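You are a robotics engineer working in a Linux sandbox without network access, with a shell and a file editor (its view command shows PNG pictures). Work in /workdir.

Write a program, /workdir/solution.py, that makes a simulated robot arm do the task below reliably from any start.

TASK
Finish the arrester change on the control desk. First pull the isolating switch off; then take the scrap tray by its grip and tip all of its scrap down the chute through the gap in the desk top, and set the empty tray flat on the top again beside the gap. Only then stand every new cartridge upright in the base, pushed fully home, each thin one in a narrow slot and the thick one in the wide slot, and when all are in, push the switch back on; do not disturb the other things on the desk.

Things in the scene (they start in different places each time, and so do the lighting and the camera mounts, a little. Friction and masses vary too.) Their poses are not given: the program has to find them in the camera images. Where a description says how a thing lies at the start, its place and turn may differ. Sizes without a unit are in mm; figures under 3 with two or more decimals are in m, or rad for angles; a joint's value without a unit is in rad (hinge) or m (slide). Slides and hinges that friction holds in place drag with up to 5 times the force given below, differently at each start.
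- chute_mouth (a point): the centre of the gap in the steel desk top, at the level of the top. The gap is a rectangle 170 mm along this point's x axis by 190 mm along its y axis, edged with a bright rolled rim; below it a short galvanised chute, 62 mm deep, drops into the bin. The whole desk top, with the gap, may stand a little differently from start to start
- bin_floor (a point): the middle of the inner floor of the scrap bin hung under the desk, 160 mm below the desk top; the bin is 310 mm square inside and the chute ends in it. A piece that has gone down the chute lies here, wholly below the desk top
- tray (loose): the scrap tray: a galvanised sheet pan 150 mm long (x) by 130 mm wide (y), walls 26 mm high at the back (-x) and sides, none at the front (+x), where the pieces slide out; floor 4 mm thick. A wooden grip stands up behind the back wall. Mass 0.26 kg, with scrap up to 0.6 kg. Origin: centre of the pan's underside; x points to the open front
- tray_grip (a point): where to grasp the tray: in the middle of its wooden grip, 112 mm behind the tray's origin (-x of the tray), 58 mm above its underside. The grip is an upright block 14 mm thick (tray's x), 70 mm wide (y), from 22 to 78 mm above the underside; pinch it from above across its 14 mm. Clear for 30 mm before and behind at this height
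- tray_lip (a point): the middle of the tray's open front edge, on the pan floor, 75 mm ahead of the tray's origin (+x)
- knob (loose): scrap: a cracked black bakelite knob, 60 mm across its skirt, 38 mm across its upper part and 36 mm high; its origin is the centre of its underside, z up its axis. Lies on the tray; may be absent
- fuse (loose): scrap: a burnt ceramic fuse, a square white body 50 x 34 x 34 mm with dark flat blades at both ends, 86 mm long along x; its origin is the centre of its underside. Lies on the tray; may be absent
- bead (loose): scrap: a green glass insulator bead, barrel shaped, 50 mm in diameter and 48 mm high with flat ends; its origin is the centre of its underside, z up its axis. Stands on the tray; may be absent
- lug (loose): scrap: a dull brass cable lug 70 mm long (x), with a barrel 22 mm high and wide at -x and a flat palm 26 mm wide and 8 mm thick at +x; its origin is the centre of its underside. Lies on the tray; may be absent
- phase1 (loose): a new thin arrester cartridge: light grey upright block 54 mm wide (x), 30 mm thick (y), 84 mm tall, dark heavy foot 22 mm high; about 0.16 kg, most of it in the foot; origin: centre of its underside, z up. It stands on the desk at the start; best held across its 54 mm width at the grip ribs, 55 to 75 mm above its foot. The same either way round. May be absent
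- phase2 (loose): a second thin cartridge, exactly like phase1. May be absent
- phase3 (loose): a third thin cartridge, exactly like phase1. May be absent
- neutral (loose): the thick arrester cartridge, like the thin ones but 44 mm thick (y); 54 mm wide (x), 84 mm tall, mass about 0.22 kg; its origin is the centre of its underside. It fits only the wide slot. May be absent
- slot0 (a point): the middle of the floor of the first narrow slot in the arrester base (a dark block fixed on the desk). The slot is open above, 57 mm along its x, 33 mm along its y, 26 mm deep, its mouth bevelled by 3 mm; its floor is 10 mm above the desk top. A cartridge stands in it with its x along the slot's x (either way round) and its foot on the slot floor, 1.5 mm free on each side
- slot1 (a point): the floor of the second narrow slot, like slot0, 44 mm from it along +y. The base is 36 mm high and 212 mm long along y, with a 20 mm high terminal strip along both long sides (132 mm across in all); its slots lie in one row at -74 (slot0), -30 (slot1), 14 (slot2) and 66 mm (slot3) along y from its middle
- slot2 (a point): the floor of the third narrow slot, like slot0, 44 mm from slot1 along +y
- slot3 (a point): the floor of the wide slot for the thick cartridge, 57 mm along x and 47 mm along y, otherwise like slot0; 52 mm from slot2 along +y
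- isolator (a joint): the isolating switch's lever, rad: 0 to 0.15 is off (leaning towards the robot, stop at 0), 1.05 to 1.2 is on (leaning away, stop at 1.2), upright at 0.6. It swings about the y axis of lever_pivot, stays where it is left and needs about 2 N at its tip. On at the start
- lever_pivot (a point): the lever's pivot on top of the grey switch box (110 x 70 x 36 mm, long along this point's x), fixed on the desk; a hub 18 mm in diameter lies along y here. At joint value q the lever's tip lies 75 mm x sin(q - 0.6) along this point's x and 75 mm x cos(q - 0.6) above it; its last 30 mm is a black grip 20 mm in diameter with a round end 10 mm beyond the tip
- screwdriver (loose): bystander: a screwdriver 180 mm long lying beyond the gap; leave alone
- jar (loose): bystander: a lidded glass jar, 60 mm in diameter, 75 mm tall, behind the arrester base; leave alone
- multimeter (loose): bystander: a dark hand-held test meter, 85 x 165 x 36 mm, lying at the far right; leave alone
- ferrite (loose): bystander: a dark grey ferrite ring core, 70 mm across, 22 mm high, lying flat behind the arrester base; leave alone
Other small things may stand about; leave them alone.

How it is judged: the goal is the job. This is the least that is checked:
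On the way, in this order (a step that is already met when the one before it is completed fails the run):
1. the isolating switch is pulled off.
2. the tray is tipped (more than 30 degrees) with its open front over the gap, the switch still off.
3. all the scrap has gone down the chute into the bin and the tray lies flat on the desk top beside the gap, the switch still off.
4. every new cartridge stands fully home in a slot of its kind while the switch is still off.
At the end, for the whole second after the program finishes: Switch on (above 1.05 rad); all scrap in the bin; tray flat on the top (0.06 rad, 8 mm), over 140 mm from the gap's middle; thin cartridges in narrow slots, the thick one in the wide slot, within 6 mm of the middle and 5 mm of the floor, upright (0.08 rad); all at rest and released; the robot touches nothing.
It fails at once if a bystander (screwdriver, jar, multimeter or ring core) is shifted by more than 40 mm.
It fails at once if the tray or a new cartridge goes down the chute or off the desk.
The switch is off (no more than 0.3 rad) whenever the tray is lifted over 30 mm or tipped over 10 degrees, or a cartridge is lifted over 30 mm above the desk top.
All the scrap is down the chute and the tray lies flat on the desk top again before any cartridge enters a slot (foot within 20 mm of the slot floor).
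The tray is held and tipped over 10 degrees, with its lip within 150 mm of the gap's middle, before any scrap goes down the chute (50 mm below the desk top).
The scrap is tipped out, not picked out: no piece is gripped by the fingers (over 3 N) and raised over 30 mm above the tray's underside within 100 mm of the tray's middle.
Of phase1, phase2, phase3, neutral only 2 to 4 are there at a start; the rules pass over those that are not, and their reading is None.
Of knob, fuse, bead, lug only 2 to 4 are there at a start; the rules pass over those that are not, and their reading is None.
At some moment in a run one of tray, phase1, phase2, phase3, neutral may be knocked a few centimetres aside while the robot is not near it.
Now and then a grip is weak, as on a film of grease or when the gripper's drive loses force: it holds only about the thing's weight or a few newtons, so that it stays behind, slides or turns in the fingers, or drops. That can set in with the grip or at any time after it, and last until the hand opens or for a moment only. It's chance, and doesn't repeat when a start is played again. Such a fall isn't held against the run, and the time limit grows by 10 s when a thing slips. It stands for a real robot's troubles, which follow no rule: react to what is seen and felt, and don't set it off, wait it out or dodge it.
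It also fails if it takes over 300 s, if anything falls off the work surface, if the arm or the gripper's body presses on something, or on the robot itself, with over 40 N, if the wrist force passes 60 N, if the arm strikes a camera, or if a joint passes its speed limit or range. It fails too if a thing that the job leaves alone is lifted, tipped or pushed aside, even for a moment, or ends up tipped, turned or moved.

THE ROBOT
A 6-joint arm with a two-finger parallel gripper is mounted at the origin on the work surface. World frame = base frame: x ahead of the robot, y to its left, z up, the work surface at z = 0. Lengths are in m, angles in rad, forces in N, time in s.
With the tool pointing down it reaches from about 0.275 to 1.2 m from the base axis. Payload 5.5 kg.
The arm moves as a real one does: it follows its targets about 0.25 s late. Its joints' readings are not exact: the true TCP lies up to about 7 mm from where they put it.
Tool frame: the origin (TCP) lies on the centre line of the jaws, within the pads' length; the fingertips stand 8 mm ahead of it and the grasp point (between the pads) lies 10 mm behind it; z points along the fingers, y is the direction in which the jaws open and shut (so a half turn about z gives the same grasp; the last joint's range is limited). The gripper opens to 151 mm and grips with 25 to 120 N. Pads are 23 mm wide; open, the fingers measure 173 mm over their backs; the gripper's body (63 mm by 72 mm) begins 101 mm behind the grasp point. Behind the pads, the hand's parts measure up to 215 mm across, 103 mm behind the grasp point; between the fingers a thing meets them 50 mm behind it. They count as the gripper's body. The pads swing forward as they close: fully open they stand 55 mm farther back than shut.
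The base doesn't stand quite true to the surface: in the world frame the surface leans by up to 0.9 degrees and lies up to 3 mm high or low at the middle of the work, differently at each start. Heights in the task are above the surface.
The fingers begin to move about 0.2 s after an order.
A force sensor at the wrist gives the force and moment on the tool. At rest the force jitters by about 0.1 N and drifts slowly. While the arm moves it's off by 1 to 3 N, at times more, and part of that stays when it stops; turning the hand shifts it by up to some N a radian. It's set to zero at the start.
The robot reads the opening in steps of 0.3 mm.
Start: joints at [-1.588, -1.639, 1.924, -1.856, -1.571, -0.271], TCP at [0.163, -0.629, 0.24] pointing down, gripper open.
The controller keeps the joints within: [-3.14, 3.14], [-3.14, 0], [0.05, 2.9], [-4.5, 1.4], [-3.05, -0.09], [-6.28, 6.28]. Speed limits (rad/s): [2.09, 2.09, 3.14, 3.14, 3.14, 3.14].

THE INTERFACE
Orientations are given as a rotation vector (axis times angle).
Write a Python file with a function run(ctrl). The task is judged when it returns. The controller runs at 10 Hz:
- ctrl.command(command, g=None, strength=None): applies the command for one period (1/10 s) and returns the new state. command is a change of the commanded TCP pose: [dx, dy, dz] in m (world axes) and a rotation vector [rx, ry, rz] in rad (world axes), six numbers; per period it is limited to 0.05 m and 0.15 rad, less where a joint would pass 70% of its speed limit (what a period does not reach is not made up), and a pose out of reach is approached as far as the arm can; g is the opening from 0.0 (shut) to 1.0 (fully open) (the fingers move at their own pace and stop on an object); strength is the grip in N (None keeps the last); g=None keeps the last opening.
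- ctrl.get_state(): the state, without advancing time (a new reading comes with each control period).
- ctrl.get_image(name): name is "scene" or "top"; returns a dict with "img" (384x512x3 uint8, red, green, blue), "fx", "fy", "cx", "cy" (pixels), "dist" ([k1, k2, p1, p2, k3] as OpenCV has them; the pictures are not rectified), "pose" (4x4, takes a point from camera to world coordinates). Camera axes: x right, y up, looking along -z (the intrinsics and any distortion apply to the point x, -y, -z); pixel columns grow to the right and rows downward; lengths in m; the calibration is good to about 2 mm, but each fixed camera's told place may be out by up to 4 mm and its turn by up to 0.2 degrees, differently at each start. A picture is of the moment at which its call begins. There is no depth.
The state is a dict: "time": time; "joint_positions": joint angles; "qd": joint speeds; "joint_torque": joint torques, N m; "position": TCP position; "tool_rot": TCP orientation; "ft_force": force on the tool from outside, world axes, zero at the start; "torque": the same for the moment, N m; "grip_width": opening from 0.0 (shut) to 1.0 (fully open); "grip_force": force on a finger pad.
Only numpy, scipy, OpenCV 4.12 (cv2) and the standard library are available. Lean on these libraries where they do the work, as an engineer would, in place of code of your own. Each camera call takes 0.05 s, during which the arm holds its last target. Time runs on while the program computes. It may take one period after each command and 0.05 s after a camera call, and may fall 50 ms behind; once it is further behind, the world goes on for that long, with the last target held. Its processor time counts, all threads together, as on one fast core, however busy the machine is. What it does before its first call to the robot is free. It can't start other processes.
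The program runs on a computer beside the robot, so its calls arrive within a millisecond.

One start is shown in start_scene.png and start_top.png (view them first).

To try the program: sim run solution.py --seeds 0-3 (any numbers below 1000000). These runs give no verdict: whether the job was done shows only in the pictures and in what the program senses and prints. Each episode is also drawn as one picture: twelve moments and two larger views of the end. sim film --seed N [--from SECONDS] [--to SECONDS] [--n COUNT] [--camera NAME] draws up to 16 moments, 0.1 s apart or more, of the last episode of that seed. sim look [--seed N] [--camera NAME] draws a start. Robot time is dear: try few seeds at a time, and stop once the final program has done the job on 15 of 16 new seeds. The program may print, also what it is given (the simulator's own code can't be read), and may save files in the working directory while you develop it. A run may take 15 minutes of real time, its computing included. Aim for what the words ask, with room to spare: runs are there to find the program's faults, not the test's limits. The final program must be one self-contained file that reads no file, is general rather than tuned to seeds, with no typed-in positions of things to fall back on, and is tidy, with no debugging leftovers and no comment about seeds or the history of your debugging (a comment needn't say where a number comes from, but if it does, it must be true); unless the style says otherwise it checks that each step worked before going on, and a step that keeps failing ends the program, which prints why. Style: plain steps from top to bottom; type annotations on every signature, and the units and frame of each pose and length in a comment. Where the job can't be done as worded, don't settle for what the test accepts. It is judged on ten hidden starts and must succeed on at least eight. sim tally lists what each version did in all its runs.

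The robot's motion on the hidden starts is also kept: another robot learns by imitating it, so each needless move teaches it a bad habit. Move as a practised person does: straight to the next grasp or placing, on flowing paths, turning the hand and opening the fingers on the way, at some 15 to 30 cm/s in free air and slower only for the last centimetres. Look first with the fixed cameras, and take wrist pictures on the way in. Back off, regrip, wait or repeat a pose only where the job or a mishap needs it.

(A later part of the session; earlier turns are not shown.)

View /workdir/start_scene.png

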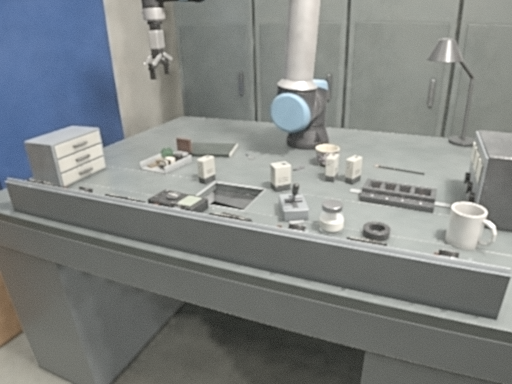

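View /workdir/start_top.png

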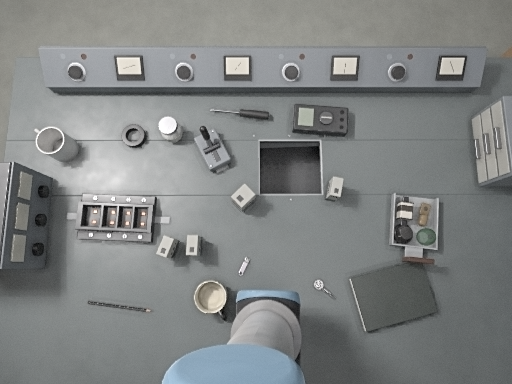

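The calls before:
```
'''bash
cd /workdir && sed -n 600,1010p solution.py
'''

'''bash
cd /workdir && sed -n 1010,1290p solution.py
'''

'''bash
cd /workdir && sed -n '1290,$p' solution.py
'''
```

```text
    start[12:14] = row / scene.shot["fy"], column / scene.shot["fx"]
    pairs = [(view, view.edges_of(thing, things)) for view in (top, scene) for thing in things]
    values = fit(pairs, place, spread, start)
    return *frames(values), moved(values)


# ---------------------------------------------------------------------------- the robot

# The hand frame sits at the TCP; the jaws shut along its x, and its z points back up the fingers.
TOOL_IN_HAND = np.array([[0, 1, 0, 0], [1, 0, 0, 0], [0, 0, -1, 0], [0, 0, 0, 1.0]])
HALF_TURN = make_pose(turn=np.pi * Z)
PERIOD = 0.1            # s
STROKE = 0.151          # m, the full opening
TRAVEL = 0.155          # m above the desk top: a TCP height at which the fingers clear everything
FAST, NEAR, CREEP = 0.27, 0.14, 0.007       # m/s: in free air, close to things, feeling for contact
FORCE_LIMIT = 45.0      # N, at which any move is broken off


def pad_setback(opening: float) -> float:
    """How far (m) the pads stand back from their shut place at an opening (m): they swing on 80 mm links."""
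    return 0.08 - np.sqrt(0.08 ** 2 - (opening / 2) ** 2)


def hand_points(opening: float) -> Array:
    """Points (m, hand frame) on the outside of the fingers and their knuckles at an opening (m)."""
    profile = ((0, 12, -8), (11, 12, -8), (11, 12, 10), (11, 12, 26),      # mm: out from the pad, half width, up
               (22, 15, 33), (5, 21, 41), (20, 21, 41), (33, 21, 41), (33, 21, 56))
    return np.array([(side * (opening / 2 + out * MM), y * MM, pad_setback(opening) + up * MM)
                     for side in (1, -1) for out, half, up in profile for y in np.linspace(-half, half, 4)])


def wrist_radius(hand: Array) -> float:
    """Distance (m) of the wrist from the arm's upright axis at a hand pose (m, desk frame)."""
    return float(np.hypot(*apply(hand, 0.39 * Z)[:2]))


class Robot:
    """The arm, the gripper and the cameras, all in the desk frame.

    Moves shift a goal along straight lines. The arm is sent the goal's running mean, so one
    move flows into the next, and a move returns while the hand is still on its way.
    """

    def __init__(self, ctrl: Any, desk: Array, cameras: dict[str, Array]) -> None:
        self.ctrl = ctrl
        self.desk = desk            # desk frame to world frame, m
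        self.cameras = cameras      # camera to desk frame, m
        self.state = ctrl.get_state()
        self.goal = self.coordinates(self.hand, 0.0)
        self.recent = deque([self.goal] * 4, maxlen=4)
        self.sent = self.hand       # hand pose last commanded, desk frame
        self.braking = 0            # periods for which the force may still grow after a halt
        self.opening, self.strength = STROKE, 40.0      # m, N
        self.held_width: float | None = None            # m, while something is carried
        self.grip_sagged = False                        # whether this grip has lost force at any time

    @property
    def hand(self) -> Array:
        """The hand's measured pose (m, desk frame)."""
        return inverse(self.desk) @ make_pose(self.state["position"], self.state["tool_rot"]) @ TOOL_IN_HAND

    @property
    def target(self) -> Array:
        """The pose (m, desk frame) that the hand is heading for."""
        return self.pose_of(self.goal)

    @property
    def force(self) -> Array:
        """Force (N, desk axes) on the tool."""
        return self.state["ft_force"] @ self.desk[:3, :3]

    @property
    def moment(self) -> Array:
        """Moment (N m, desk axes) at the wrist."""
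        return self.state["torque"] @ self.desk[:3, :3]

    @property
    def width(self) -> float:
        """The measured opening (m)."""
        return self.state["grip_width"] * STROKE

    @staticmethod
    def coordinates(pose: Array, near_yaw: float) -> Array:
        """x, y, z (m), yaw, pitch, roll (rad) of a pose, with the yaw unwrapped towards `near_yaw`."""
        yaw, pitch, roll = Rotation.from_matrix(pose[:3, :3]).as_euler("ZYX")
        return np.array([*pose[:3, 3], near_yaw + wrap(yaw - near_yaw), pitch, roll])

    @staticmethod
    def pose_of(coordinates: Array) -> Array:
        return make_pose(coordinates[:3], Rotation.from_euler("ZYX", coordinates[3:]).as_rotvec())

    def can_turn(self, yaw_change: float) -> bool:
        """Whether the last joint keeps well inside its range if the hand turns by this much (rad)."""
        last_joint = self.state["joint_positions"][5]
        return abs(last_joint - yaw_change) < max(4.4, abs(last_joint))

    def turning_effort(self, pose: Array) -> float:
        """How far (rad) the hand must turn to a pose (desk frame); infinite if the last joint cannot."""
        change = wrap(yaw_of(pose) - self.goal[3])
        return abs(change) if self.can_turn(change) else np.inf

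    def handiest(self, grasp: Array) -> Array:
        """Of a hand pose (desk frame) and its half turn, the one that takes less turning."""
        return min(grasp, grasp @ HALF_TURN, key=self.turning_effort)

    def tick(self) -> None:
        """Run one control period; raises Mishap on a blow or a lost load."""
        self.recent.append(self.goal)
        pose = self.pose_of(np.mean(self.recent, 0))
        turn = Rotation.from_matrix(pose[:3, :3] @ self.sent[:3, :3].T).as_rotvec()
        step = np.array([pose[:3, 3] - self.sent[:3, 3], turn]) @ self.desk[:3, :3].T
        before = np.linalg.norm(self.force)
        self.state = self.ctrl.command(step.ravel(), self.opening / STROKE, self.strength)
        self.sent = pose
        self.braking = max(self.braking - 1, 0)
        if before < FORCE_LIMIT < np.linalg.norm(self.force) and not self.braking:
            self.halt()
            raise Mishap("the hand ran into something")
        if self.held_width is not None:
            self.grip_sagged |= bool(self.state["grip_force"] < 0.6 * self.strength
                                     or self.width > self.held_width + 0.004)
            if self.width < self.held_width - 0.005:
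                self.held_width = None
                self.goal = np.mean(self.recent, 0)
                raise Mishap("the load slipped from the fingers")

    def move(self, *poses: Array, speed: float = FAST, until: Callable[[], bool] | None = None) -> bool:
        """Lead the hand through poses (m, desk frame) at a speed (m/s); True if `until` stopped it."""
        path = [self.goal]
        for pose in poses:
            path.append(self.coordinates(pose, path[-1][3]))
        legs = np.diff(path, axis=0)
        turn_rate = min(1.2, 0.2 + 4 * speed)      # rad/s
        spans = [np.linalg.norm(legs[:, columns], axis=1) / rate     # s; tilting swings the wrist, so it is slower
                 for columns, rate in (([0, 1, 2], speed), ([3, 4, 5], turn_rate), ([4, 5], 0.85))]
        times = np.cumsum([0, *np.max(spans, 0) + 1e-6])
        periods = max(1, int(np.ceil(times[-1] / PERIOD - 0.1)))
        for time in np.linspace(0, times[-1], periods + 1)[1:]:
            self.goal = np.array([np.interp(time, times, column) for column in np.transpose(path)])
            self.tick()
            if until and until():
                self.halt()
                return True
        return False

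    def halt(self) -> None:
        """Stop where the hand is now."""
        self.goal = self.coordinates(self.hand, self.goal[3])
        self.recent.extend([self.goal] * 4)
        self.braking = 3

    def catch_up(self, within: float = 0.001, until: Callable[[], bool] | None = None) -> bool:
        """Let the hand come within a distance (m) of its goal; True if `until` stopped it."""
        for period in range(24):
            error = self.coordinates(self.hand, self.goal[3]) - self.goal
            if np.linalg.norm(error * (1, 1, 1, 0.15, 0.15, 0.15)) < within:
                break
            if period == 15:    # it has settled elsewhere, so the controller has cut a step short
                self.sent = self.hand
            self.tick()
            if until and until():
                self.halt()
                return True
        return False

    def touch(self, *legs: tuple[Array, float], threshold: float = 4.0) -> bool:
        """Follow legs of (pose in m in the desk frame, speed in m/s); True if a push from below (N) stopped it."""
        free = self.force[2]

        def pressed() -> bool:
            return bool(self.force[2] - free > threshold)
        return any(self.move(pose, speed=speed, until=pressed) for pose, speed in legs) or self.catch_up(0.002, pressed)

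    def close(self, width: float, strength: float, tolerance: float = 0.005) -> None:
        """Grip with a strength (N) something of the given width (m); raises Mishap if it is not there."""
        self.opening, self.strength = 0.0, strength
        for _ in range(12):
            self.tick()
            if self.state["grip_force"] > 0.6 * strength:
                break
        if abs(self.width - width) > tolerance:
            raise Mishap("the fingers did not close on the thing")
        self.held_width, self.grip_sagged = self.width, False

    def take(self, grasp: Array, width: float, strength: float, lifted: Array, speed: float) -> None:
        """Go to a grasp, grip as `close` does and lift; both hand poses are in m in the desk frame.

        A grip that gives way as the load comes on is opened and made afresh.
        """
        opening = self.opening
        for _ in range(3):
            self.move(grasp, speed=NEAR)
            self.catch_up(0.006)
            self.close(width, strength)
            if not self.move(lifted, speed=speed, until=lambda: self.grip_sagged and (self.hand - grasp)[2, 3] < 0.01):
                return
            print("The grip gives way; gripping again.")
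            self.release(opening)
        raise Mishap("the grip keeps giving way")

    def release(self, opening: float) -> None:
        """Open the fingers to `opening` (m) and wait until they have let go."""
        loose = min(self.width + 0.004, opening - 0.001)
        self.opening, self.held_width = opening, None
        for _ in range(8):
            self.tick()
            if self.width > loose:
                break

    def arm_balls(self) -> Array:
        """Centres and radii (m, desk frame) of balls that cover the arm and the gripper's body."""
        swing, shoulder, elbow = self.state["joint_positions"][:3]
        rise = np.array([[np.cos(angle), 0, -np.sin(angle)] for angle in (shoulder, shoulder + elbow)])
        at_shoulder = 0.181 * Z
        at_elbow = at_shoulder + 0.613 * rise[0]
        at_wrist = at_elbow + 0.572 * rise[1]
        joints = apply(inverse(self.desk) @ make_pose(turn=swing * Z),
                       [at_shoulder + 0.176 * Y, at_elbow + 0.176 * Y, at_elbow + 0.04 * Y,
                        at_wrist + 0.04 * Y, at_wrist + 0.174 * Y])
        chain = np.c_[[*joints, *apply(self.hand, [0.39 * Z, 0.08 * Z])],
                      (0.08, 0.08, 0.07, 0.06, 0.065, 0.065, 0.06)]
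        return np.vstack([np.linspace(a, b, 10) for a, b in zip(chain, chain[1:])])

    def look(self, camera: str) -> View:
        return View(self.ctrl.get_image(camera), self.cameras[camera], self.arm_balls())


# ---------------------------------------------------------------------------- the first look

# Rotation vectors (rad, own frame) of the ways in which a dropped thing may lie.
TUMBLES = [0 * X, *(sign * angle * X for angle in (0.35, 0.8, 1.2, np.pi / 2) for sign in (1, -1)),
           *(sign * angle * Y for angle in (0.35, np.pi / 2) for sign in (1, -1))]
ODD_TUMBLES = [angle * np.array([np.cos(way), np.sin(way), 0])
               for angle in (0.3, 0.55, 0.8, 1.1, 1.4, 1.8) for way in np.radians(np.arange(0, 360, 30))]
TRAY_TILTS = [0.3 * X, -0.3 * X, *(angle * Y for angle in (-0.3, 0, 0.3, 0.6, 0.9))]


@dataclass
class Bench:
    """What is known of the desk; all poses in m in the desk frame."""
    gap: Thing
    base: Thing
    switch: Thing
    lever: Thing
    tray: Thing
    loose: list[Thing]              # cartridges still to be fitted
    seated: dict[int, Thing]        # cartridges that are home, by slot
    first_view: View                # the top picture at the start
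    free_map: Array                 # see map_free_desk
    doubted: Thing | None = None        # a thing that has had a second look because it seemed to have moved
    slot_error: Array | None = None     # m, desk frame: how far the slots were felt from where they were seen

    def things(self, but: Thing | None = None) -> list[Thing]:
        known = (self.base, self.switch, self.lever, self.tray, *self.loose, *self.seated.values())
        return [thing for thing in known if thing is not but]

    def update(self, old: Thing, new: Thing) -> None:
        self.tray = new if old is self.tray else self.tray
        self.loose = [new if thing is old else thing for thing in self.loose]

    def seat(self, cartridge: Thing, slot: int) -> None:
        self.loose.remove(cartridge)
        self.seated[slot] = replace(cartridge, pose=self.slot_pose(slot))

    def slots_for(self, thing: Thing) -> list[int]:
        """The empty slots of the thing's kind."""
        return [slot for slot, shape in enumerate((THIN, THIN, THIN, THICK))
                if shape is thing.shape and slot not in self.seated]

    def slot_pose(self, slot: int) -> Array:
        """The middle of a slot's floor."""
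        return self.base.pose @ make_pose((0, SLOT_Y[slot] * MM, BASE_TOP - SLOT_DEPTH))

    def free_room(self, points: Array) -> float:
        """Least distance (m, roughly) from points on the desk (m, desk frame) to any clutter."""
        columns, rows = np.rint(self.first_view.project(points * (1, 1, 0))).astype(int).T
        return float(self.free_map[rows.clip(0, 383), columns.clip(0, 511)].min()) * 0.003


def survey(ctrl: Any) -> tuple[Robot, Bench]:
    """Find everything with the fixed cameras, and with it the desk's lean and the cameras' errors."""
    top, scene = (View(shot, shot["pose"], np.zeros((0, 4))) for shot in map(ctrl.get_image, ("top", "scene")))
    found = {"gap": scan(top, GAP, 0.0, 6, 3)[0], "arrester base": scan(top, BASE, 0.028, 30, 3)[0],
             "switch": scan(top, SWITCH, 0.036, 48, 6)[0], "tray": find_tray(top)}
    for name, (score, _) in found.items():
        if score < 0.45:
            raise Failure(f"the {name} is not to be seen")
    fixed = [settle([top], thing) for _, thing in found.values()]
    cartridges = [thing for thing in find_upright(top) if distance(thing, fixed[3]) > 0.075]
    kinds = [thing.shape for thing in cartridges]
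    if len(kinds) < 2 or kinds.count(THIN) > 3 or kinds.count(THICK) > 1:
        raise Failure(f"{kinds.count(THIN)} thin and {kinds.count(THICK)} thick cartridges are to be seen")
    desk, top_pose, scene_pose, (gap, base, switch, tray, *loose) = register(top, scene, fixed + cartridges)
    top = replace(top, pose=top_pose)
    return (Robot(ctrl, desk, {"top": top_pose, "scene": scene_pose}),
            Bench(gap, base, switch, lever_at(switch, ON), tray, loose, {}, top,
                  map_free_desk(top, gap, [tray, *loose])))


def in_place(top: View, thing: Thing) -> bool:
    """Whether the top picture shows the tray, or a standing cartridge, where it is believed to be."""
    if thing.shape is TRAY:
        return match(top, thing) > 0.5
    return stands(thing) and match(top, replace(thing, shape=lid_of(thing.shape))) > 0.72


def shows(view: View, thing: Thing, share: float = 1.0) -> bool:
    """Whether the arm leaves at least this share of the thing in sight."""
    return bool(view.sees(apply(thing.pose, thing.shape.edges[::5, :3]), []).mean() >= share)


def follow_knocks(top: View, bench: Bench, things: Sequence[Thing]) -> None:
    """Bring up to date those of the things that the top picture shows in full."""
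    for thing in things:
        if stands(thing) and shows(top, thing) and not in_place(top, thing):
            now = track(top, thing, bench.things(but=thing))
            if now and in_place(top, now):
                print(f"A thing has moved by {distance(now, thing) / MM:.0f} mm; following it.")
                bench.update(thing, now)


def approach(robot: Robot, bench: Bench, thing: Thing, grasp: Array) -> Thing:
    """Bring the hand over a grasp (hand pose, m, desk frame), looking on the way in for a knock.

    Returns the thing as it now is. The scene camera can only tell that it has moved.
    """
    robot.move(grasp @ make_pose(0.105 * Z))
    robot.move(grasp @ make_pose(0.08 * Z), speed=0.09)
    top = robot.look("top")
    follow_knocks(top, bench, [other for other in bench.loose if other is not thing])
    if thing is bench.doubted or not stands(thing):
        return thing
    if shows(top, thing, 0.7):
        now = track(top, thing, bench.things(but=thing))
    else:
        now = track(robot.look("scene"), thing, bench.things(but=thing))
        now = thing if now and distance(now, thing) < 0.008 else None
    if now is None:
        bench.doubted = thing
        raise Mishap("a thing is not seen where it was")
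    if now is not thing:
        print(f"A thing has moved by {distance(now, thing) / MM:.0f} mm; following it.")
        bench.update(thing, now)
        robot.move(now.pose @ inverse(thing.pose) @ grasp @ make_pose(0.08 * Z), speed=NEAR)
        robot.catch_up(0.015)
    return now


def uncover(robot: Robot, bench: Bench, places: Array, radius: float) -> None:
    """Rise and swing the arm just far enough to show the top camera a radius (m) round places (m, desk frame)."""
    x, y, _, yaw = robot.goal[:4]
    aloft = level_pose(x, y, 0.22, yaw)     # hand pose, m, desk frame
    robot.move(aloft)
    robot.catch_up(0.012)
    arm = robot.arm_balls()
    around = [(x, y, 0.04) for x, y in product(np.linspace(-radius, radius, 5), repeat=2) if np.hypot(x, y) <= radius]
    points = (places[:, None] * (1, 1, 0) + around).reshape(-1, 3)

    def hidden(swing: float) -> int:
        balls = np.c_[apply(make_pose(turn=swing * Z), arm[:, :3]), arm[:, 3]]
        return int((~replace(bench.first_view, arm=balls).sees(points, [])).sum())

    swing = min(np.arange(-1.4, 0.8, 0.1) - np.arctan2(y, x), key=lambda swing: (hidden(swing), abs(swing)))
    robot.move(*[make_pose(turn=share * swing * Z) @ aloft for share in np.linspace(0, 1, 7)[1:]])
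    robot.catch_up(0.02)


def find_standing(top: View, scene: View, shape: Shape, others: Sequence[Thing]) -> Thing | None:
    """The tray, or a cartridge other than the known ones, standing squarely on the desk top."""
    for thing in [settle([top], find_tray(top)[1])] if shape is TRAY else find_upright(top):
        if thing.shape is shape and in_place(top, thing) and clearance(apply(thing.pose, 0.02 * Z), others) > 0.012:
            ray = unit((top.pose - thing.pose)[:3, 3])      # along which the top camera cannot tell heights
            here, *higher = (match(scene, replace(thing, pose=make_pose(lift * ray) @ thing.pose), others)
                             for lift in (0, 0.012, 0.024, 0.036))
            if here > max(0.2, *higher):
                return settle([top, scene], thing, others)
    return None


def find_lying(top: View, scene: View, shape: Shape, places: Sequence[Array], radius: float,
               others: Sequence[Thing]) -> Thing | None:
    """A thing in any pose within a radius (m) of one of the places (m, desk frame)."""
    for place in places:
        score, thing = find_fallen((top, scene), shape, place, radius, TRAY_TILTS if shape is TRAY else TUMBLES, others)
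        if score < 0.47 and shape is not TRAY:
            closer = find_fallen((top, scene), shape, apply(thing.pose, 0.042 * Z), 0.03, ODD_TUMBLES, others)
            score, thing = max((score, thing), closer, key=lambda entry: entry[0])
        if score > 0.38:
            for level in (0, BASE_TOP - SLOT_DEPTH, BASE_TOP):
                if tilt_of(thing.pose) < 0.12 and abs(thing.pose[2, 3] - level) < 0.005:
                    upright = level_pose(*apply(thing.pose, 0.042 * Z)[:2], level, yaw_of(thing.pose))
                    return settle([top, scene], replace(thing, pose=upright), others)
            return thing
    return None


def take_stock(robot: Robot, bench: Bench, things: Sequence[Thing]) -> None:
    """After a mishap, let go, get out of the cameras' way and find the things again."""
    near = robot.hand[:3, 3]
    robot.release(min(robot.width + 0.024, STROKE))
    robot.move(robot.target @ make_pose(0.05 * Z), speed=NEAR)
    lost = list(things)
    for radius in (0.11, 0.22):     # m
        uncover(robot, bench, np.array([near, *(thing.pose[:3, 3] for thing in lost)]), radius)
        top, scene = robot.look("top"), robot.look("scene")
        lost = [thing for thing in lost if not in_place(top, thing)]
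        for thing in list(lost):
            others = [other for other in bench.things() if other not in lost]
            found = (find_standing(top, scene, thing.shape, others)
                     or find_lying(top, scene, thing.shape, (near, thing.pose[:3, 3]), radius, others))
            if found:
```

```text
            if found:
                lost.remove(thing)
                bench.update(thing, found)
                for slot in bench.slots_for(found):
                    if np.linalg.norm((found.pose - bench.slot_pose(slot))[:3, 3]) < 0.005 and stands(found):
                        bench.seat(found, slot)
        if not lost:
            return
    raise Failure(f"{'the tray' if lost[0] is bench.tray else 'a cartridge'} cannot be found any more")


# ---------------------------------------------------------------------------- the switch

# m: how far past the pivot the hand is on its stroke, and how high above the desk top
LEVER_STROKE = np.array([(-84, 108), (-80, 95), (-70, 95), (-52, 106), (-30, 110), (-8, 107), (3, 103), (32, 94)]) * MM
LEVER_SPAN = 0.026      # m, how far past the pivot the hand meets the two stops, added together


def push_lever(robot: Robot, bench: Bench, stop: float, creep_from: float, creep: float) -> float | None:
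    """Push the lever over with the back of the shut fingers, at `creep` m/s from `creep_from` m past the pivot.

    Returns how far (m) past the pivot the hand felt the lever's stop, or None if it felt none.
    """
    side = 1 if stop == OFF else -1     # of the pivot, along the switch's x, where the push starts
    onward = -side * bench.switch.pose[:3, 0]
    # Leaning the hand back makes the fingers lift the lever's round end instead of jamming on it.
    frame = make_pose(bench.switch.pose[:3, 3], 0.3 * np.cross(onward, Z)) @ level_pose(
        0, 0, 0, yaw_of(robot.handiest(bench.switch.pose)))

    def hand_at(past: float) -> Array:
        """Hand pose (m, desk frame) on the stroke, `past` m beyond the pivot."""
        return make_pose(past * onward + np.interp(past, *LEVER_STROKE.T) * Z) @ frame

    def stroke(start: float, end: float) -> list[Array]:
        return [hand_at(past) for past in np.linspace(start, end, 7)[1:]]

    drags: list[float] = []     # N, against the push

    def jammed() -> bool:
        drags.append(-robot.force @ onward)
        return drags[-1] > 28

    def stopped() -> bool:
        return jammed() or drags[-1] > min(drags[-9:]) + 5 and (robot.hand - frame)[:3, 3] @ onward > 0.002

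    robot.opening = 0.0
    robot.move(raised(hand_at(-0.086), TRAVEL))
    robot.move(hand_at(-0.084), speed=NEAR)
    felt = (robot.move(*stroke(-0.084, -0.052), speed=0.045, until=jammed)
            or robot.move(*stroke(-0.052, -0.008), speed=0.08, until=jammed)
            or robot.move(*stroke(-0.008, creep_from), speed=0.025, until=stopped)
            or robot.move(*stroke(creep_from, 0.032), speed=creep, until=stopped))
    past = float((robot.hand - frame)[:3, 3] @ onward)
    back = make_pose(-0.008 * onward + 0.01 * Z) @ robot.target
    robot.move(back, raised(back, TRAVEL), speed=NEAR)
    bench.lever = lever_at(bench.switch, stop)
    return past if felt and past > 0.002 else None


def throw_switch(robot: Robot, bench: Bench, stop: float, creep_from: float, creep: float) -> float:
    """Set the switch to OFF or ON; the other arguments and the result are those of push_lever."""
    for _ in range(3):
        past = push_lever(robot, bench, stop, creep_from, creep)
        if past is not None:
            return past
        print("The lever's stop was not felt; pushing again.")
    raise Failure("the lever does not reach its stop")


# ---------------------------------------------------------------------------- the tray

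TRAY_GRASP = make_pose(TRAY_GRIP - 0.010 * Z)   # hand pose, m, tray frame
TRAY_OPENING = 0.040    # m
TRAY_POINTS = np.array([*product(np.linspace(-75, 75, 8), np.linspace(-65, 65, 7), [0]),     # m, tray frame
                        *product((-97,), (-30, 0, 30), [5]), *product((-120,), (-35, 0, 35), [15])]) * MM


def glide(start: Array, end: Array, turn: float, height: float) -> list[Array]:
    """Level poses (m, desk frame) from one place to another at a height (m), turning by `turn` (rad)."""
    return [level_pose(*(start[:2, 3] + share * (end - start)[:2, 3]), height, yaw_of(start) + share * turn)
            for share in np.linspace(0, 1, 11)]


def tipped(level: Array, lip_height: float, tilt: float) -> list[Array]:
    """Tray poses (m, desk frame) that tip it by `tilt` (rad) about its lip while the lip sinks to a height (m)."""
    lip = level @ make_pose(TRAY_LIP)
    return [raised(lip, lip[2, 3] + share * (lip_height - lip[2, 3])) @ make_pose(turn=share * tilt * Y)
            @ make_pose(-TRAY_LIP) for share in np.linspace(0, 1, 8)[1:]]


def tray_clearance(bench: Bench, poses: Sequence[Array]) -> float:
    """Least distance (m) from the tray, at any of the poses (desk frame), to the other things."""
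    near = [thing for thing in bench.things(but=bench.tray)
            if min(np.linalg.norm((thing.pose - pose)[:2, 3]) for pose in poses) < 0.25]
    return clearance(np.array([apply(pose, TRAY_POINTS) for pose in poses]), near)


def lowest_glide(bench: Bench, start: Array, end: Array, turn: float) -> list[Array]:
    """The glide of the tray that stays lowest and yet clears everything."""
    for height in (0.06, 0.105, 0.135):     # m: over flat things, over cartridges, over the lever
        path = glide(start, end, turn, height)
        if tray_clearance(bench, path) > 0.02:
            break
    return path


def plan_pour(robot: Robot, bench: Bench, tilt: float) -> tuple[list[Array], list[Array]]:
    """Tray poses (m, desk frame) for the way to the gap and for the tipping, with the least effort."""
    plans = []
    for side, skew in product((0, 1), (-0.25, 0.0, 0.25)):      # from the robot's side of the gap, or its right
        heading = make_pose(turn=side * np.pi / 2 * Z)
        level = (bench.gap.pose @ heading @ make_pose(turn=skew * Z)
                 @ make_pose((0.046 - GAP_HALF[side]) * X - TRAY_LIP[0] * X))
        short = wrap(yaw_of(level) - yaw_of(bench.tray.pose))
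        for turn in filter(robot.can_turn, (short, short - np.sign(short) * 2 * np.pi)):
            if abs(turn) < 4.5:
                way = lowest_glide(bench, bench.tray.pose, level, turn)
                for lip_height in (0.02, 0.045, 0.07, way[-1][2, 3]):
                    tipping = tipped(way[-1], lip_height, tilt)
                    if tray_clearance(bench, tipping) > 0.015:
                        break
                effort = (abs(turn) + 4 * np.linalg.norm((level - bench.tray.pose)[:2, 3]) + 1.5 * abs(skew)
                          + 35 * way[0][2, 3] + 25 * lip_height)
                plans.append((effort, way, tipping))
    _, way, tipping = min(plans, key=lambda plan: plan[0])
    return way, tipping


def plan_parking(robot: Robot, bench: Bench, level: Array) -> Array:
    """A free place (tray pose, m, desk frame) beside the gap, handy from the pouring pose `level`."""
    places = [(np.hypot(x, y) + 0.12 * abs(turn), level_pose(level[0, 3] + x, level[1, 3] + y, 0, yaw_of(level) + turn))
              for x, y, turn in product(np.arange(-0.2, 0.11, 0.025), np.arange(-0.35, 0.01, 0.025),
                                        (-0.8, -0.4, 0, 0.4, 0.8))]
    for _, place in sorted(places, key=lambda entry: entry[0]):
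        points = apply(place, TRAY_POINTS)
        from_gap = abs(apply(inverse(bench.gap.pose), points)[:, :2]) - GAP_HALF
        if (from_gap.max(1).min() > 0.075 and np.linalg.norm(points, axis=1).min() > 0.36
                and bench.free_room(points) > 0.018 and tray_clearance(bench, [place]) > 0.045):
            return place
    return bench.tray.pose


def tray_is_empty(top: View, tray: Thing) -> bool:
    """Whether the tray's floor is plain grey all over; scrap is tinted or dark."""
    floor = apply(tray.pose, np.array(list(product(range(-54, 66, 4), range(-44, 45, 4), [4]))) * MM)
    floor = floor[top.sees(floor, [tray])]
    if len(floor) < 200:
        raise Mishap("the arm hides the tray's floor")
    bright, red = top.sample(top.project(floor[None]))[0].T
    light = bright >= np.percentile(bright, 80)
    scrap = (abs(red - np.median(red[light])) > 0.06 * bright + 4) | (bright < 0.52 * bright[light].min())
    return bool(scrap.sum() < 20)


def tray_sits_firm(robot: Robot, bench: Bench, hand: Array) -> bool:
    """False if the grip has sagged or the tray is seen to have shifted; `hand` is in the tray's frame (m)."""
    at_hand = robot.hand
    guesses = [Thing(TRAY, at_hand @ make_pose(turn=turn * X) @ inverse(hand)) for turn in (0, -0.5, -0.25, 0.25, 0.5)]
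    maps = match_maps(robot.look("scene"), guesses, 10, bench.things(but=bench.tray))
    return not robot.grip_sagged and bool(maps.max() < max(maps[0, 7:14, 7:14].max() + 0.2, 0.45))


def set_tray_down(robot: Robot, bench: Bench, place: Array, hand: Array, firm: bool) -> None:
    """Lower the tray on to a place (m, desk frame) and let go; `hand` is the hand's pose in its frame (m)."""
    margin = 0.012 if firm else 0.04        # m above the desk top, where the creeping starts
    start = (robot.target @ inverse(hand))[2, 3]
    robot.move(raised(place, min(margin + 0.012, start)) @ hand, speed=0.11)
    felt = robot.touch((raised(place, min(margin - 0.003, start)) @ hand, 0.04), (raised(place, -0.012) @ hand, 0.012),
                       threshold=7)
    robot.release(TRAY_OPENING)
    bench.tray = Thing(TRAY, place)
    if not (firm and felt):
        raise Mishap("the tray slid in the fingers")


def pour(robot: Robot, bench: Bench, tilt: float) -> bool:
    """Take the tray, tip it by `tilt` (rad) over the gap and park it; True if it is empty."""
    robot.opening = TRAY_OPENING
    tray = approach(robot, bench, bench.tray, robot.handiest(bench.tray.pose @ TRAY_GRASP))
    grasp = robot.handiest(tray.pose @ TRAY_GRASP)
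    hand = inverse(tray.pose) @ grasp       # m, tray frame
    if not stands(tray):                    # it hangs in the gap or leans on something, and is drawn out backwards
        bench.tray = replace(tray, pose=make_pose(0.04 * Z) @ tray.pose @ make_pose(-0.07 * X))
    way, tipping = plan_pour(robot, bench, tilt)

    def carry(poses: Sequence[Array], speed: float, until: Callable[[], bool] | None = None) -> bool:
        """Lead the tray through poses (m, desk frame) at a speed (m/s); True if `until` stopped it."""
        return robot.move(*[pose @ hand for pose in poses], speed=speed, until=until)

    def below() -> Array:
        """The place (m, desk frame) under the tray."""
        pose = robot.hand @ inverse(hand)
        return level_pose(*pose[:2, 3], 0, yaw_of(pose))

    def must_land() -> bool:
        """Whether the grip has sagged and there is free desk below."""
        return (robot.grip_sagged and bench.free_room(apply(below(), TRAY_POINTS)) > 0.003
                and tray_clearance(bench, [below()]) > 0.01)

    robot.take(grasp, 0.012, 90, (way[0] if stands(tray) else bench.tray.pose) @ hand, 0.12)
    if carry(way, 0.22, must_land):
        set_tray_down(robot, bench, below(), hand, False)

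    was_firm = tray_sits_firm(robot, bench, hand)
    if was_firm:
        carry(tipping, 0.12)
        robot.catch_up(0.004)
    firm = was_firm and tray_sits_firm(robot, bench, hand)

    follow_knocks(robot.look("top"), bench, bench.loose)
    parking = plan_parking(robot, bench, way[-1])
    way_back = lowest_glide(bench, way[-1], parking, wrap(yaw_of(parking) - yaw_of(way[-1])))
    height = max(way[0][2, 3], way_back[0][2, 3]) + (0 if firm else 0.03)   # m above the desk top
    if was_firm:
        carry(tipped(raised(way[-1], height), apply(tipping[-1], TRAY_LIP)[2], tilt)[-2::-1], 0.22)
    carry([raised(pose, height) for pose in way_back], 0.22)
    set_tray_down(robot, bench, parking, hand, firm and not robot.grip_sagged)

    top = robot.look("top")
    robot.move(raised(robot.target, TRAVEL - 0.02), speed=0.2)
    if not shows(top, bench.tray, 0.4):
        uncover(robot, bench, parking[None, :3, 3], 0.09)
        top = robot.look("top")
    bench.tray = track(top, bench.tray, bench.things(but=bench.tray)) or bench.tray
    follow_knocks(top, bench, bench.loose)
    return tray_is_empty(top, bench.tray)


def empty_tray(robot: Robot, bench: Bench) -> None:
    """Get all the scrap down the chute and leave the tray flat beside the gap."""
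    tilt = 0.8      # rad
    for _ in range(5):
        try:
            if pour(robot, bench, tilt):
                return
            print("Scrap is left on the tray; tipping it more steeply.")
            tilt = 1.1
        except Mishap as mishap:
            print(f"Mishap: {mishap}.")
            take_stock(robot, bench, [bench.tray])
    raise Failure("the tray could not be emptied")


# ---------------------------------------------------------------------------- the cartridges

CARTRIDGE_WIDTH = 0.054     # m
CARRY = 0.114               # m above the desk top: a carried foot clears the other cartridges
RIBS = 0.065 * Z            # m, cartridge frame: the middle of the grip ribs
QUARTER_TURN = make_pose(turn=np.pi / 2 * Z)
FINGERS = make_shape([], [((33, 0, 20), (16, 31, 56)), ((-33, 0, 20), (16, 31, 56)),
                          ((0, 0, 80), (120, 46, 80))])     # hand frame, shut on a cartridge


@dataclass(frozen=True)
class Grasp:
    pose: Array     # of the hand, m, desk frame
    width: float    # m, between the pads
    room: float     # m, that each open finger has on either side
    fits: bool      # whether the cartridge can go into a slot from this grasp


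def thickness(cartridge: Thing) -> float:
    """A cartridge's size (m) along its y."""
    return float(2 * cartridge.shape.boxes[0, 1, 1])


def finger_room(pose: Array, width: float, others: Sequence[Thing]) -> float:
    """Room (m) that an open finger can have on either side at a hand pose (m, desk frame) and grip width (m)."""
    return max(min(room, clearance(apply(pose, hand_points(width + 2 * room)), others))
               for room in (0.013, 0.011, 0.009, 0.007, 0.005))


def choose_grasp(bench: Bench, cartridge: Thing) -> Grasp:
    """Across the ribs if there is room and the cartridge stands; otherwise whatever way will do."""
    grasps = []
    for frame, width in ((np.eye(4), CARTRIDGE_WIDTH), (QUARTER_TURN, thickness(cartridge))):
        at_ribs = cartridge.pose @ make_pose(RIBS) @ frame
        # The hand swings about the jaws' axis until it comes from above, or nearly so.
        slant = round(float(np.arctan2(at_ribs[2, 1], at_ribs[2, 2])), 2)
        for swing in sorted({slant, slant - np.clip(slant, -0.35, 0.35)}, key=abs):
            for aside, back in ((0, 0), (0, 0.008), (0.007, 0.004), (-0.007, 0.004), (0, 0.015)):   # m, hand frame
```

```text
            for aside, back in ((0, 0), (0, 0.008), (0.007, 0.004), (-0.007, 0.004), (0, 0.015)):   # m, hand frame
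                pose = at_ribs @ make_pose(turn=-swing * X) @ make_pose((0, aside, back - 0.010 - pad_setback(width)))
                pose = make_pose(max(0.006 - apply(pose, hand_points(width))[:, 2].min(), 0) * Z) @ pose
                if tilt_of(pose) < 0.8 and wrist_radius(pose) > 0.29:
                    room = finger_room(pose, width, bench.things(but=cartridge))
                    grasps.append(Grasp(pose, width, room, width == CARTRIDGE_WIDTH and abs(swing) < 0.12))
    if not grasps:
        raise Failure("a cartridge lies so that it cannot be gripped")
    return max(grasps, key=lambda grasp: (grasp.fits and grasp.room > 0.0045, min(round(grasp.room, 3), 0.011),
                                          tilt_of(grasp.pose) < 0.45))


def pick_up(robot: Robot, bench: Bench, cartridge: Thing) -> tuple[Thing, Grasp]:
    """Grip a cartridge and lift it; returns it, as it stood, and the grasp."""
    grasp = choose_grasp(bench, cartridge)
    robot.opening = grasp.width + 2 * max(grasp.room, 0.005)
    cartridge = approach(robot, bench, cartridge, robot.handiest(grasp.pose))
    grasp = choose_grasp(bench, cartridge)
    robot.opening = grasp.width + 2 * max(grasp.room, 0.005)
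    pose = robot.handiest(grasp.pose)
    if not stands(cartridge):               # its pose is less sure, and the desk may be near
        robot.move(pose @ make_pose(0.045 * Z), speed=0.08)
        robot.catch_up(0.008)
        if robot.touch((pose, 0.012)):
            robot.move(robot.target @ make_pose(0.008 * Z))
        pose = robot.target
    elif grasp.room < 0.0105:               # too tight for the arm's accuracy: feel the fingers past the tops
        for trial in (pose @ make_pose(shift * X) for shift in (0.0, 0.004, -0.004)):
            robot.move(trial @ make_pose(0.045 * Z), speed=0.08)
            robot.catch_up(0.008)
            if not robot.touch((trial @ make_pose(0.028 * Z), 0.013)):
                pose = trial
                break
            robot.move(robot.target @ make_pose(0.006 * Z))
        else:
            raise Mishap("the fingers find no room round a cartridge")
    strength = 60 if stands(cartridge) else 40      # N; a fallen one may be wedged
    robot.take(pose, grasp.width, strength, make_pose((CARRY - max(cartridge.pose[2, 3], 0)) * Z) @ pose, 0.18)
    return cartridge, replace(grasp, pose=pose)


def carry_route(bench: Bench, start: Array, end: Array) -> list[Array]:
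    """Cartridge poses (m, desk frame) from above one place to above another, passing round the gap."""
    spots = [start[:3, 3]]
    for corner in apply(bench.gap.pose, (GAP_HALF + 0.04) * [(-1, -1), (-1, 1)] @ np.eye(2, 3)):
        if spots[-1][1] < corner[1] < end[1, 3] and np.interp(
                corner[1], (spots[-1][1], end[1, 3]), (spots[-1][0], end[0, 3])) > corner[0]:
            spots.append(corner)
    spots = np.array([*spots, end[:3, 3]]) * (1, 1, 0)
    lengths = np.cumsum([0, *np.linalg.norm(np.diff(spots, axis=0), axis=1) + 1e-6])
    line = np.vstack([np.linspace(a, b, 20) for a, b in zip(spots, spots[1:])]) + 0.1 * Z
    height = 0.135 if clearance(line, [bench.lever]) < 0.06 else CARRY
    turn = wrap(yaw_of(end) - yaw_of(start))
    return [level_pose(x, y, height, yaw_of(start) + turn * length / lengths[-1])
            for (x, y, _), length in zip(spots, lengths)]


def stand_on_desk(robot: Robot, bench: Bench, cartridge: Thing, hand: Array) -> None:
    """Stand the held cartridge on a free spot; `hand` is the hand's pose in its frame (m).

    Held from the side, it is set down leaning a little, and its heavy foot rights it.
    """
    lean = make_pose(turn=unit(np.cross(hand[:3, 2], Z)) * np.clip(tilt_of(hand) - 0.95, 0, 0.4))
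    corners = apply(lean, corners_of(cartridge))
    lean = make_pose(-corners[:, 2].min() * Z) @ lean
    places = []
    for x, y, yaw in product(np.arange(0.34, 0.5, 0.03), np.arange(-0.3, 0.36, 0.03), np.arange(8) * np.pi / 4):
        pose = level_pose(x, y, 0, yaw) @ lean @ hand
        turn = wrap(yaw_of(pose) - robot.goal[3])
        if robot.can_turn(turn) and wrist_radius(pose) > (0.33 if tilt_of(hand) < 0.2 else 0.42):
            places.append((np.hypot(x - robot.goal[0], y - robot.goal[1]) + 0.05 * abs(turn), level_pose(x, y, 0, yaw)))
    others = bench.things(but=cartridge)
    for _, place in sorted(places, key=lambda entry: entry[0]):
        if (bench.free_room(place[None, :3, 3]) > 0.06 and clearance(place[:3, 3] + 0.02 * Z, others) > 0.075
                and clearance(apply(place @ lean @ hand, np.outer((0.05, 0.1, 0.15), Z)), others) > 0.08):
            break
    else:
        raise Failure("there is no free spot for a cartridge")
    over = raised(place, 0.135) @ lean @ hand
    robot.move(raised(robot.target, over[2, 3]), speed=NEAR)
    robot.move(over, speed=0.12)
    robot.move(raised(place, 0.035) @ lean @ hand, speed=0.1)
    robot.catch_up(0.008)
    robot.touch((raised(place, -0.012) @ lean @ hand, 0.012))
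    bench.update(cartridge, replace(cartridge, pose=place))


def look_behind(robot: Robot, cartridge: Thing, hand: Array) -> Array:
    """The scene picture's brightness with the fingers and the held cartridge painted out.

    `hand` is the hand's pose (m) in the cartridge's frame.
    """
    view = robot.look("scene")
    mask = outline_mask(view, [Thing(FINGERS, robot.hand), replace(cartridge, pose=robot.hand @ inverse(hand))], 3)
    return cv2.inpaint(view.channels[..., 0].astype(np.uint8), mask.astype(np.uint8), 2, cv2.INPAINT_TELEA)


def draw_sides(view: View, cartridge: Thing, corner: Array, size: int, zoom: int) -> Array:
    """How far each of four faces covers a square of the picture: the two that show of the foot and of the body.

    The square runs `size` pixels each way from the pixel `corner`, and is drawn `zoom` times as finely.
    """
    facing = np.sign(apply(inverse(cartridge.pose), view.pose[:3, 3])[:2])
    layers = []
    for low, high, inset in ((0, 0.022, 0.001), (0.022, CARTRIDGE_HEIGHT, 0)):      # m, cartridge frame
        x, y = facing * (cartridge.shape.boxes[0, 1, :2] - inset)
        for far in ((x, -y), (-x, y)):
            pixels = view.project(apply(cartridge.pose, [(*far, low), (x, y, low), (x, y, high), (*far, high)]))
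            layers.append(np.zeros((size * zoom, size * zoom), np.uint8))
            cv2.fillConvexPoly(layers[-1], np.rint((pixels - corner) * zoom * 16).astype(np.int32), 255, shift=4)
    return cv2.GaussianBlur(cv2.merge(layers), (0, 0), 0.55 * zoom) / np.float32(255)


def sight_in_hand(robot: Robot, cartridge: Thing, hand: Array, behind: Array) -> Array:
    """The hand's pose (m) in the held cartridge's frame, as the scene camera sees it; `hand` is the guess.

    The camera looks nearly along the jaws' travel, so it sees just what the jaws do not fix. A drawing
    of the part below the fingers is slid over the picture `behind` until the two give the new picture.
    """
    pose = robot.hand @ inverse(hand)
    view = robot.look("scene")
    zoom, size = 8, 56
    corner = np.rint(view.project(pose[:3, 3])).astype(int) - size // 2
    drawing = draw_sides(view, replace(cartridge, pose=pose), corner, size, zoom)

    sole = view.project(apply(pose, corners_of(cartridge) * (1, 1, 0)))
    tips = view.project(apply(pose @ hand, hand_points(CARTRIDGE_WIDTH)))
    first, last = (sole[:, 0].min() - 6, tips[:, 1].max() + 2), sole.max(0) + (7, 10)
    pixels = np.array(list(product(*map(np.arange, np.rint(first), np.rint(last))))).astype(int)
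    seen, ground = (picture[pixels[:, 1], pixels[:, 0]] for picture in (view.channels[..., 0], behind))
    u, v = (pixels - pixels.min(0)).T / 4
    bands = np.maximum(1 - abs(v[:, None] - np.arange(v.max() + 1)), 0)     # the hand's shadow falls in bands
    backdrop = np.c_[ground[:, None] / 128 * np.c_[bands, u, u * v], u, v, np.ones_like(u)]

    def misfit(shift: Array) -> float:
        """Mean square error with the drawing shifted by (column, row) in its own fine pixels."""
        columns, rows = ((pixels - corner) * zoom - shift).clip(0, size * zoom - 1).T
        cover = drawing[rows, columns]
        parts = np.c_[cover, (1 - cover.sum(1, keepdims=True)) * backdrop]
        levels = np.linalg.solve(parts.T @ parts + 1e-3 * np.eye(parts.shape[1]), parts.T @ seen)
        return float(np.mean((parts @ levels - seen) ** 2)) if levels[0] < levels[2] else np.inf    # a dark foot

    shift = min(zoom * np.array([(0, 0), *product(range(-4, 5), range(-2, 10))]), key=misfit)
    for step in (4, 2, 1, 1):
        shift = min(shift + step * np.array(list(product((0, -1, 1), repeat=2))), key=misfit)
    origin, along_y, along_z = view.project(apply(pose, MM * np.array([0 * Y, Y, Z])))
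    aside, up = MM * np.linalg.solve(np.transpose([along_y - origin, along_z - origin]), shift / zoom)
    return make_pose((0, -aside, -min(up, 0))) @ hand      # it can only have slid down


def feel_for_slot(robot: Robot, bench: Bench, cartridge: Thing, hand: Array, mouth: Array, lean: int,
                  inset: float) -> Array | None:
    """Dip a corner of the tilted foot into the slot, slide it to both walls, and straighten it there.

    `hand` is the hand's pose in the cartridge's frame (m); `mouth` is the cartridge's pose (m, desk
    frame) when standing level with the slot's mouth, as believed; `lean` is the sign along the base's
    y of the way to tilt; the corner starts `inset` (m) from the walls. Returns the true `mouth`, or
    None if the slot was not felt.
    """
    walls = np.array([bench.base.pose[:3, 0], lean * bench.base.pose[:3, 1]])   # directions towards the two walls
    corner = mouth[:3, 3] + np.array([CARTRIDGE_WIDTH, thickness(cartridge)]) / 2 @ walls
    tilted = make_pose(corner, np.cross(Z, (0.13, 0.18) @ walls)) @ make_pose(-corner) @ mouth @ hand

    def dipped(height: float) -> Array:
        return make_pose(height * Z - (inset + 0.001, inset) @ walls) @ tilted

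    robot.move(dipped(0.008), speed=0.1)
    robot.catch_up(0.010)
    if not robot.touch((dipped(-0.016), 0.010)):
        return None
    robot.move(make_pose(0.0012 * Z) @ robot.target)
    for _ in range(4):
        robot.tick()

    for way in walls:
        free = robot.moment

        def push() -> float:
            """Force (N) from the wall; the moment at the wrist, 0.44 m up, shows it far more finely."""
            return float((robot.moment - free) @ np.cross(Z, way)) / 0.44

        if not robot.move(make_pose((inset + 0.016) * way) @ robot.target, speed=0.014, until=lambda: push() > 0.8):
            return None
        flex = push() / 7000    # m: the hand gives by 1 mm to 7 N
        robot.move(make_pose(-(0.0012 + flex) * way) @ robot.target)
        robot.tick()
    felt = (robot.target - tilted)[:3, 3] + (0.0017, 0.0012) @ walls    # straightening draws it off the walls
    robot.move(make_pose(felt) @ mouth @ hand, speed=0.05, until=lambda: np.linalg.norm(robot.force) > 12)
    return make_pose(felt + 0.005 * Z) @ mouth      # the corner dips about 5 mm


def push_in(robot: Robot, hand: Array, mouth: Array) -> float:
    """Lower the cartridge through its pose `mouth` (m, desk frame) until it stops; returns how deep (m) it went.

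    A cartridge that gives way in the fingers seems to go deeper than the slot is.
    """
    robot.touch(*[(make_pose(-down * Z) @ mouth @ hand, speed)
                  for down, speed in ((0.005, CREEP), (SLOT_DEPTH - 0.006, 0.03), (SLOT_DEPTH + 0.01, CREEP))])
    return float((mouth - robot.hand @ inverse(hand))[2, 3])


def foot_shows(scene: View, bench: Bench, slot: int) -> bool:
    """Whether a dark foot shows above the slot's mouth, where a cartridge that is home is light."""
    front = apply(bench.slot_pose(slot), np.array(list(product([28], (-6, 0, 6), (35, 56)))) * MM)
    low, high = scene.sample(scene.project(front[None]))[0, :, 0].reshape(3, 2).mean(0)
    return bool(scene.sees(front, [bench.lever, *bench.loose]).all() and low < 0.65 * high)


def fit_cartridge(robot: Robot, bench: Bench, cartridge: Thing, hand: Array) -> None:
    """Push the held cartridge home in a slot of its kind; `hand` is the hand's pose in its frame (m)."""
    behind = look_behind(robot, cartridge, hand)
    alike = sum(thing.shape is cartridge.shape for thing in bench.loose)
    slot = bench.slots_for(cartridge)[alike - 1]
    seen = raised(bench.slot_pose(slot), BASE_TOP)
    seen = min(seen, seen @ HALF_TURN, key=lambda pose: robot.turning_effort(pose @ hand))
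    mouth = seen if bench.slot_error is None else make_pose(bench.slot_error) @ seen
    route = [pose @ hand for pose in carry_route(bench, cartridge.pose, mouth)]
    robot.move(*route)
    robot.move(raised(mouth, 0.085) @ hand, speed=0.09)
    robot.catch_up(0.018)
    hand = sight_in_hand(robot, cartridge, hand, behind)

    # The arm is less accurate than the slots are wide, so the first cartridge feels for its slot.
    depth = 0.0     # m, of the foot below the slot's mouth
    if bench.slot_error is not None:
        robot.move(make_pose(0.012 * Z) @ mouth @ hand, speed=0.1)
        robot.move(make_pose(0.004 * Z) @ mouth @ hand, speed=0.03)
        depth = push_in(robot, hand, mouth)
    for inset in (0.006, 0.010):
        if depth < 0.008 and not robot.grip_sagged:
            height = (robot.target @ inverse(hand) - mouth)[2, 3]
            if height < 0.006:
                robot.move(make_pose((0.008 - height) * Z) @ robot.target, speed=0.05)
            felt = feel_for_slot(robot, bench, cartridge, hand, mouth, 1 if slot - 1 in bench.seated else -1, inset)
            if felt is not None:
                mouth, depth = felt, push_in(robot, hand, felt)
    if depth < 0.008:
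        stand_on_desk(robot, bench, cartridge, hand)
        raise Mishap("a cartridge would not go in and is put down for a fresh grip")

    robot.release(CARTRIDGE_WIDTH + 0.022)
    follow_knocks(robot.look("top"), bench, [thing for thing in (bench.tray, *bench.loose) if thing is not cartridge])
    robot.move(raised(robot.target, TRAVEL), speed=0.17)
    if abs(depth - SLOT_DEPTH) > 0.006 or foot_shows(robot.look("scene"), bench, slot):
        raise Mishap("a cartridge may not be home")
    bench.seat(cartridge, slot)
    if not robot.grip_sagged:
        bench.slot_error = (mouth - seen)[:3, 3] + (SLOT_DEPTH - depth) * Z


def fit_cartridges(robot: Robot, bench: Bench) -> None:
    """Stand every cartridge in the base, those first that lie in the way or that the fingers get at best."""
    def lateness(thing: Thing) -> tuple[bool, float, float]:
        on_base = clearance(apply(thing.pose, np.outer((0, 0.04, 0.08), Z)), [bench.base]) < 0.012
        return (not on_base, -min(choose_grasp(bench, thing).room, 0.011),
                float(np.linalg.norm(thing.pose[:2, 3] - robot.goal[:2])))

    for _ in range(len(bench.loose) + 7):
        try:
            cartridge, grasp = pick_up(robot, bench, min(bench.loose, key=lateness))
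            hand = inverse(cartridge.pose) @ grasp.pose
            if not grasp.fits:
                stand_on_desk(robot, bench, cartridge, hand)
                raise Mishap("a cartridge had to be stood where it can be gripped properly")
            fit_cartridge(robot, bench, cartridge, hand)
        except Mishap as mishap:
            print(f"Mishap: {mishap}.")
            take_stock(robot, bench, bench.loose)
        if not bench.loose:
            return
    raise Failure("the cartridges could not all be fitted")


# ---------------------------------------------------------------------------- the job

def run(ctrl: Any) -> None:
    cv2.setNumThreads(1)
    try:
        robot, bench = survey(ctrl)
        past = throw_switch(robot, bench, OFF, 0.003, 0.015)
        empty_tray(robot, bench)
        fit_cartridges(robot, bench)
        throw_switch(robot, bench, ON, LEVER_SPAN - past - 0.003, 0.006)    # the arm is stiffer this way
        robot.catch_up()
    except (Failure, Mishap) as reason:
        print(f"Stopped: {reason}.")
    else:
        print("The arrester change is done.")
```

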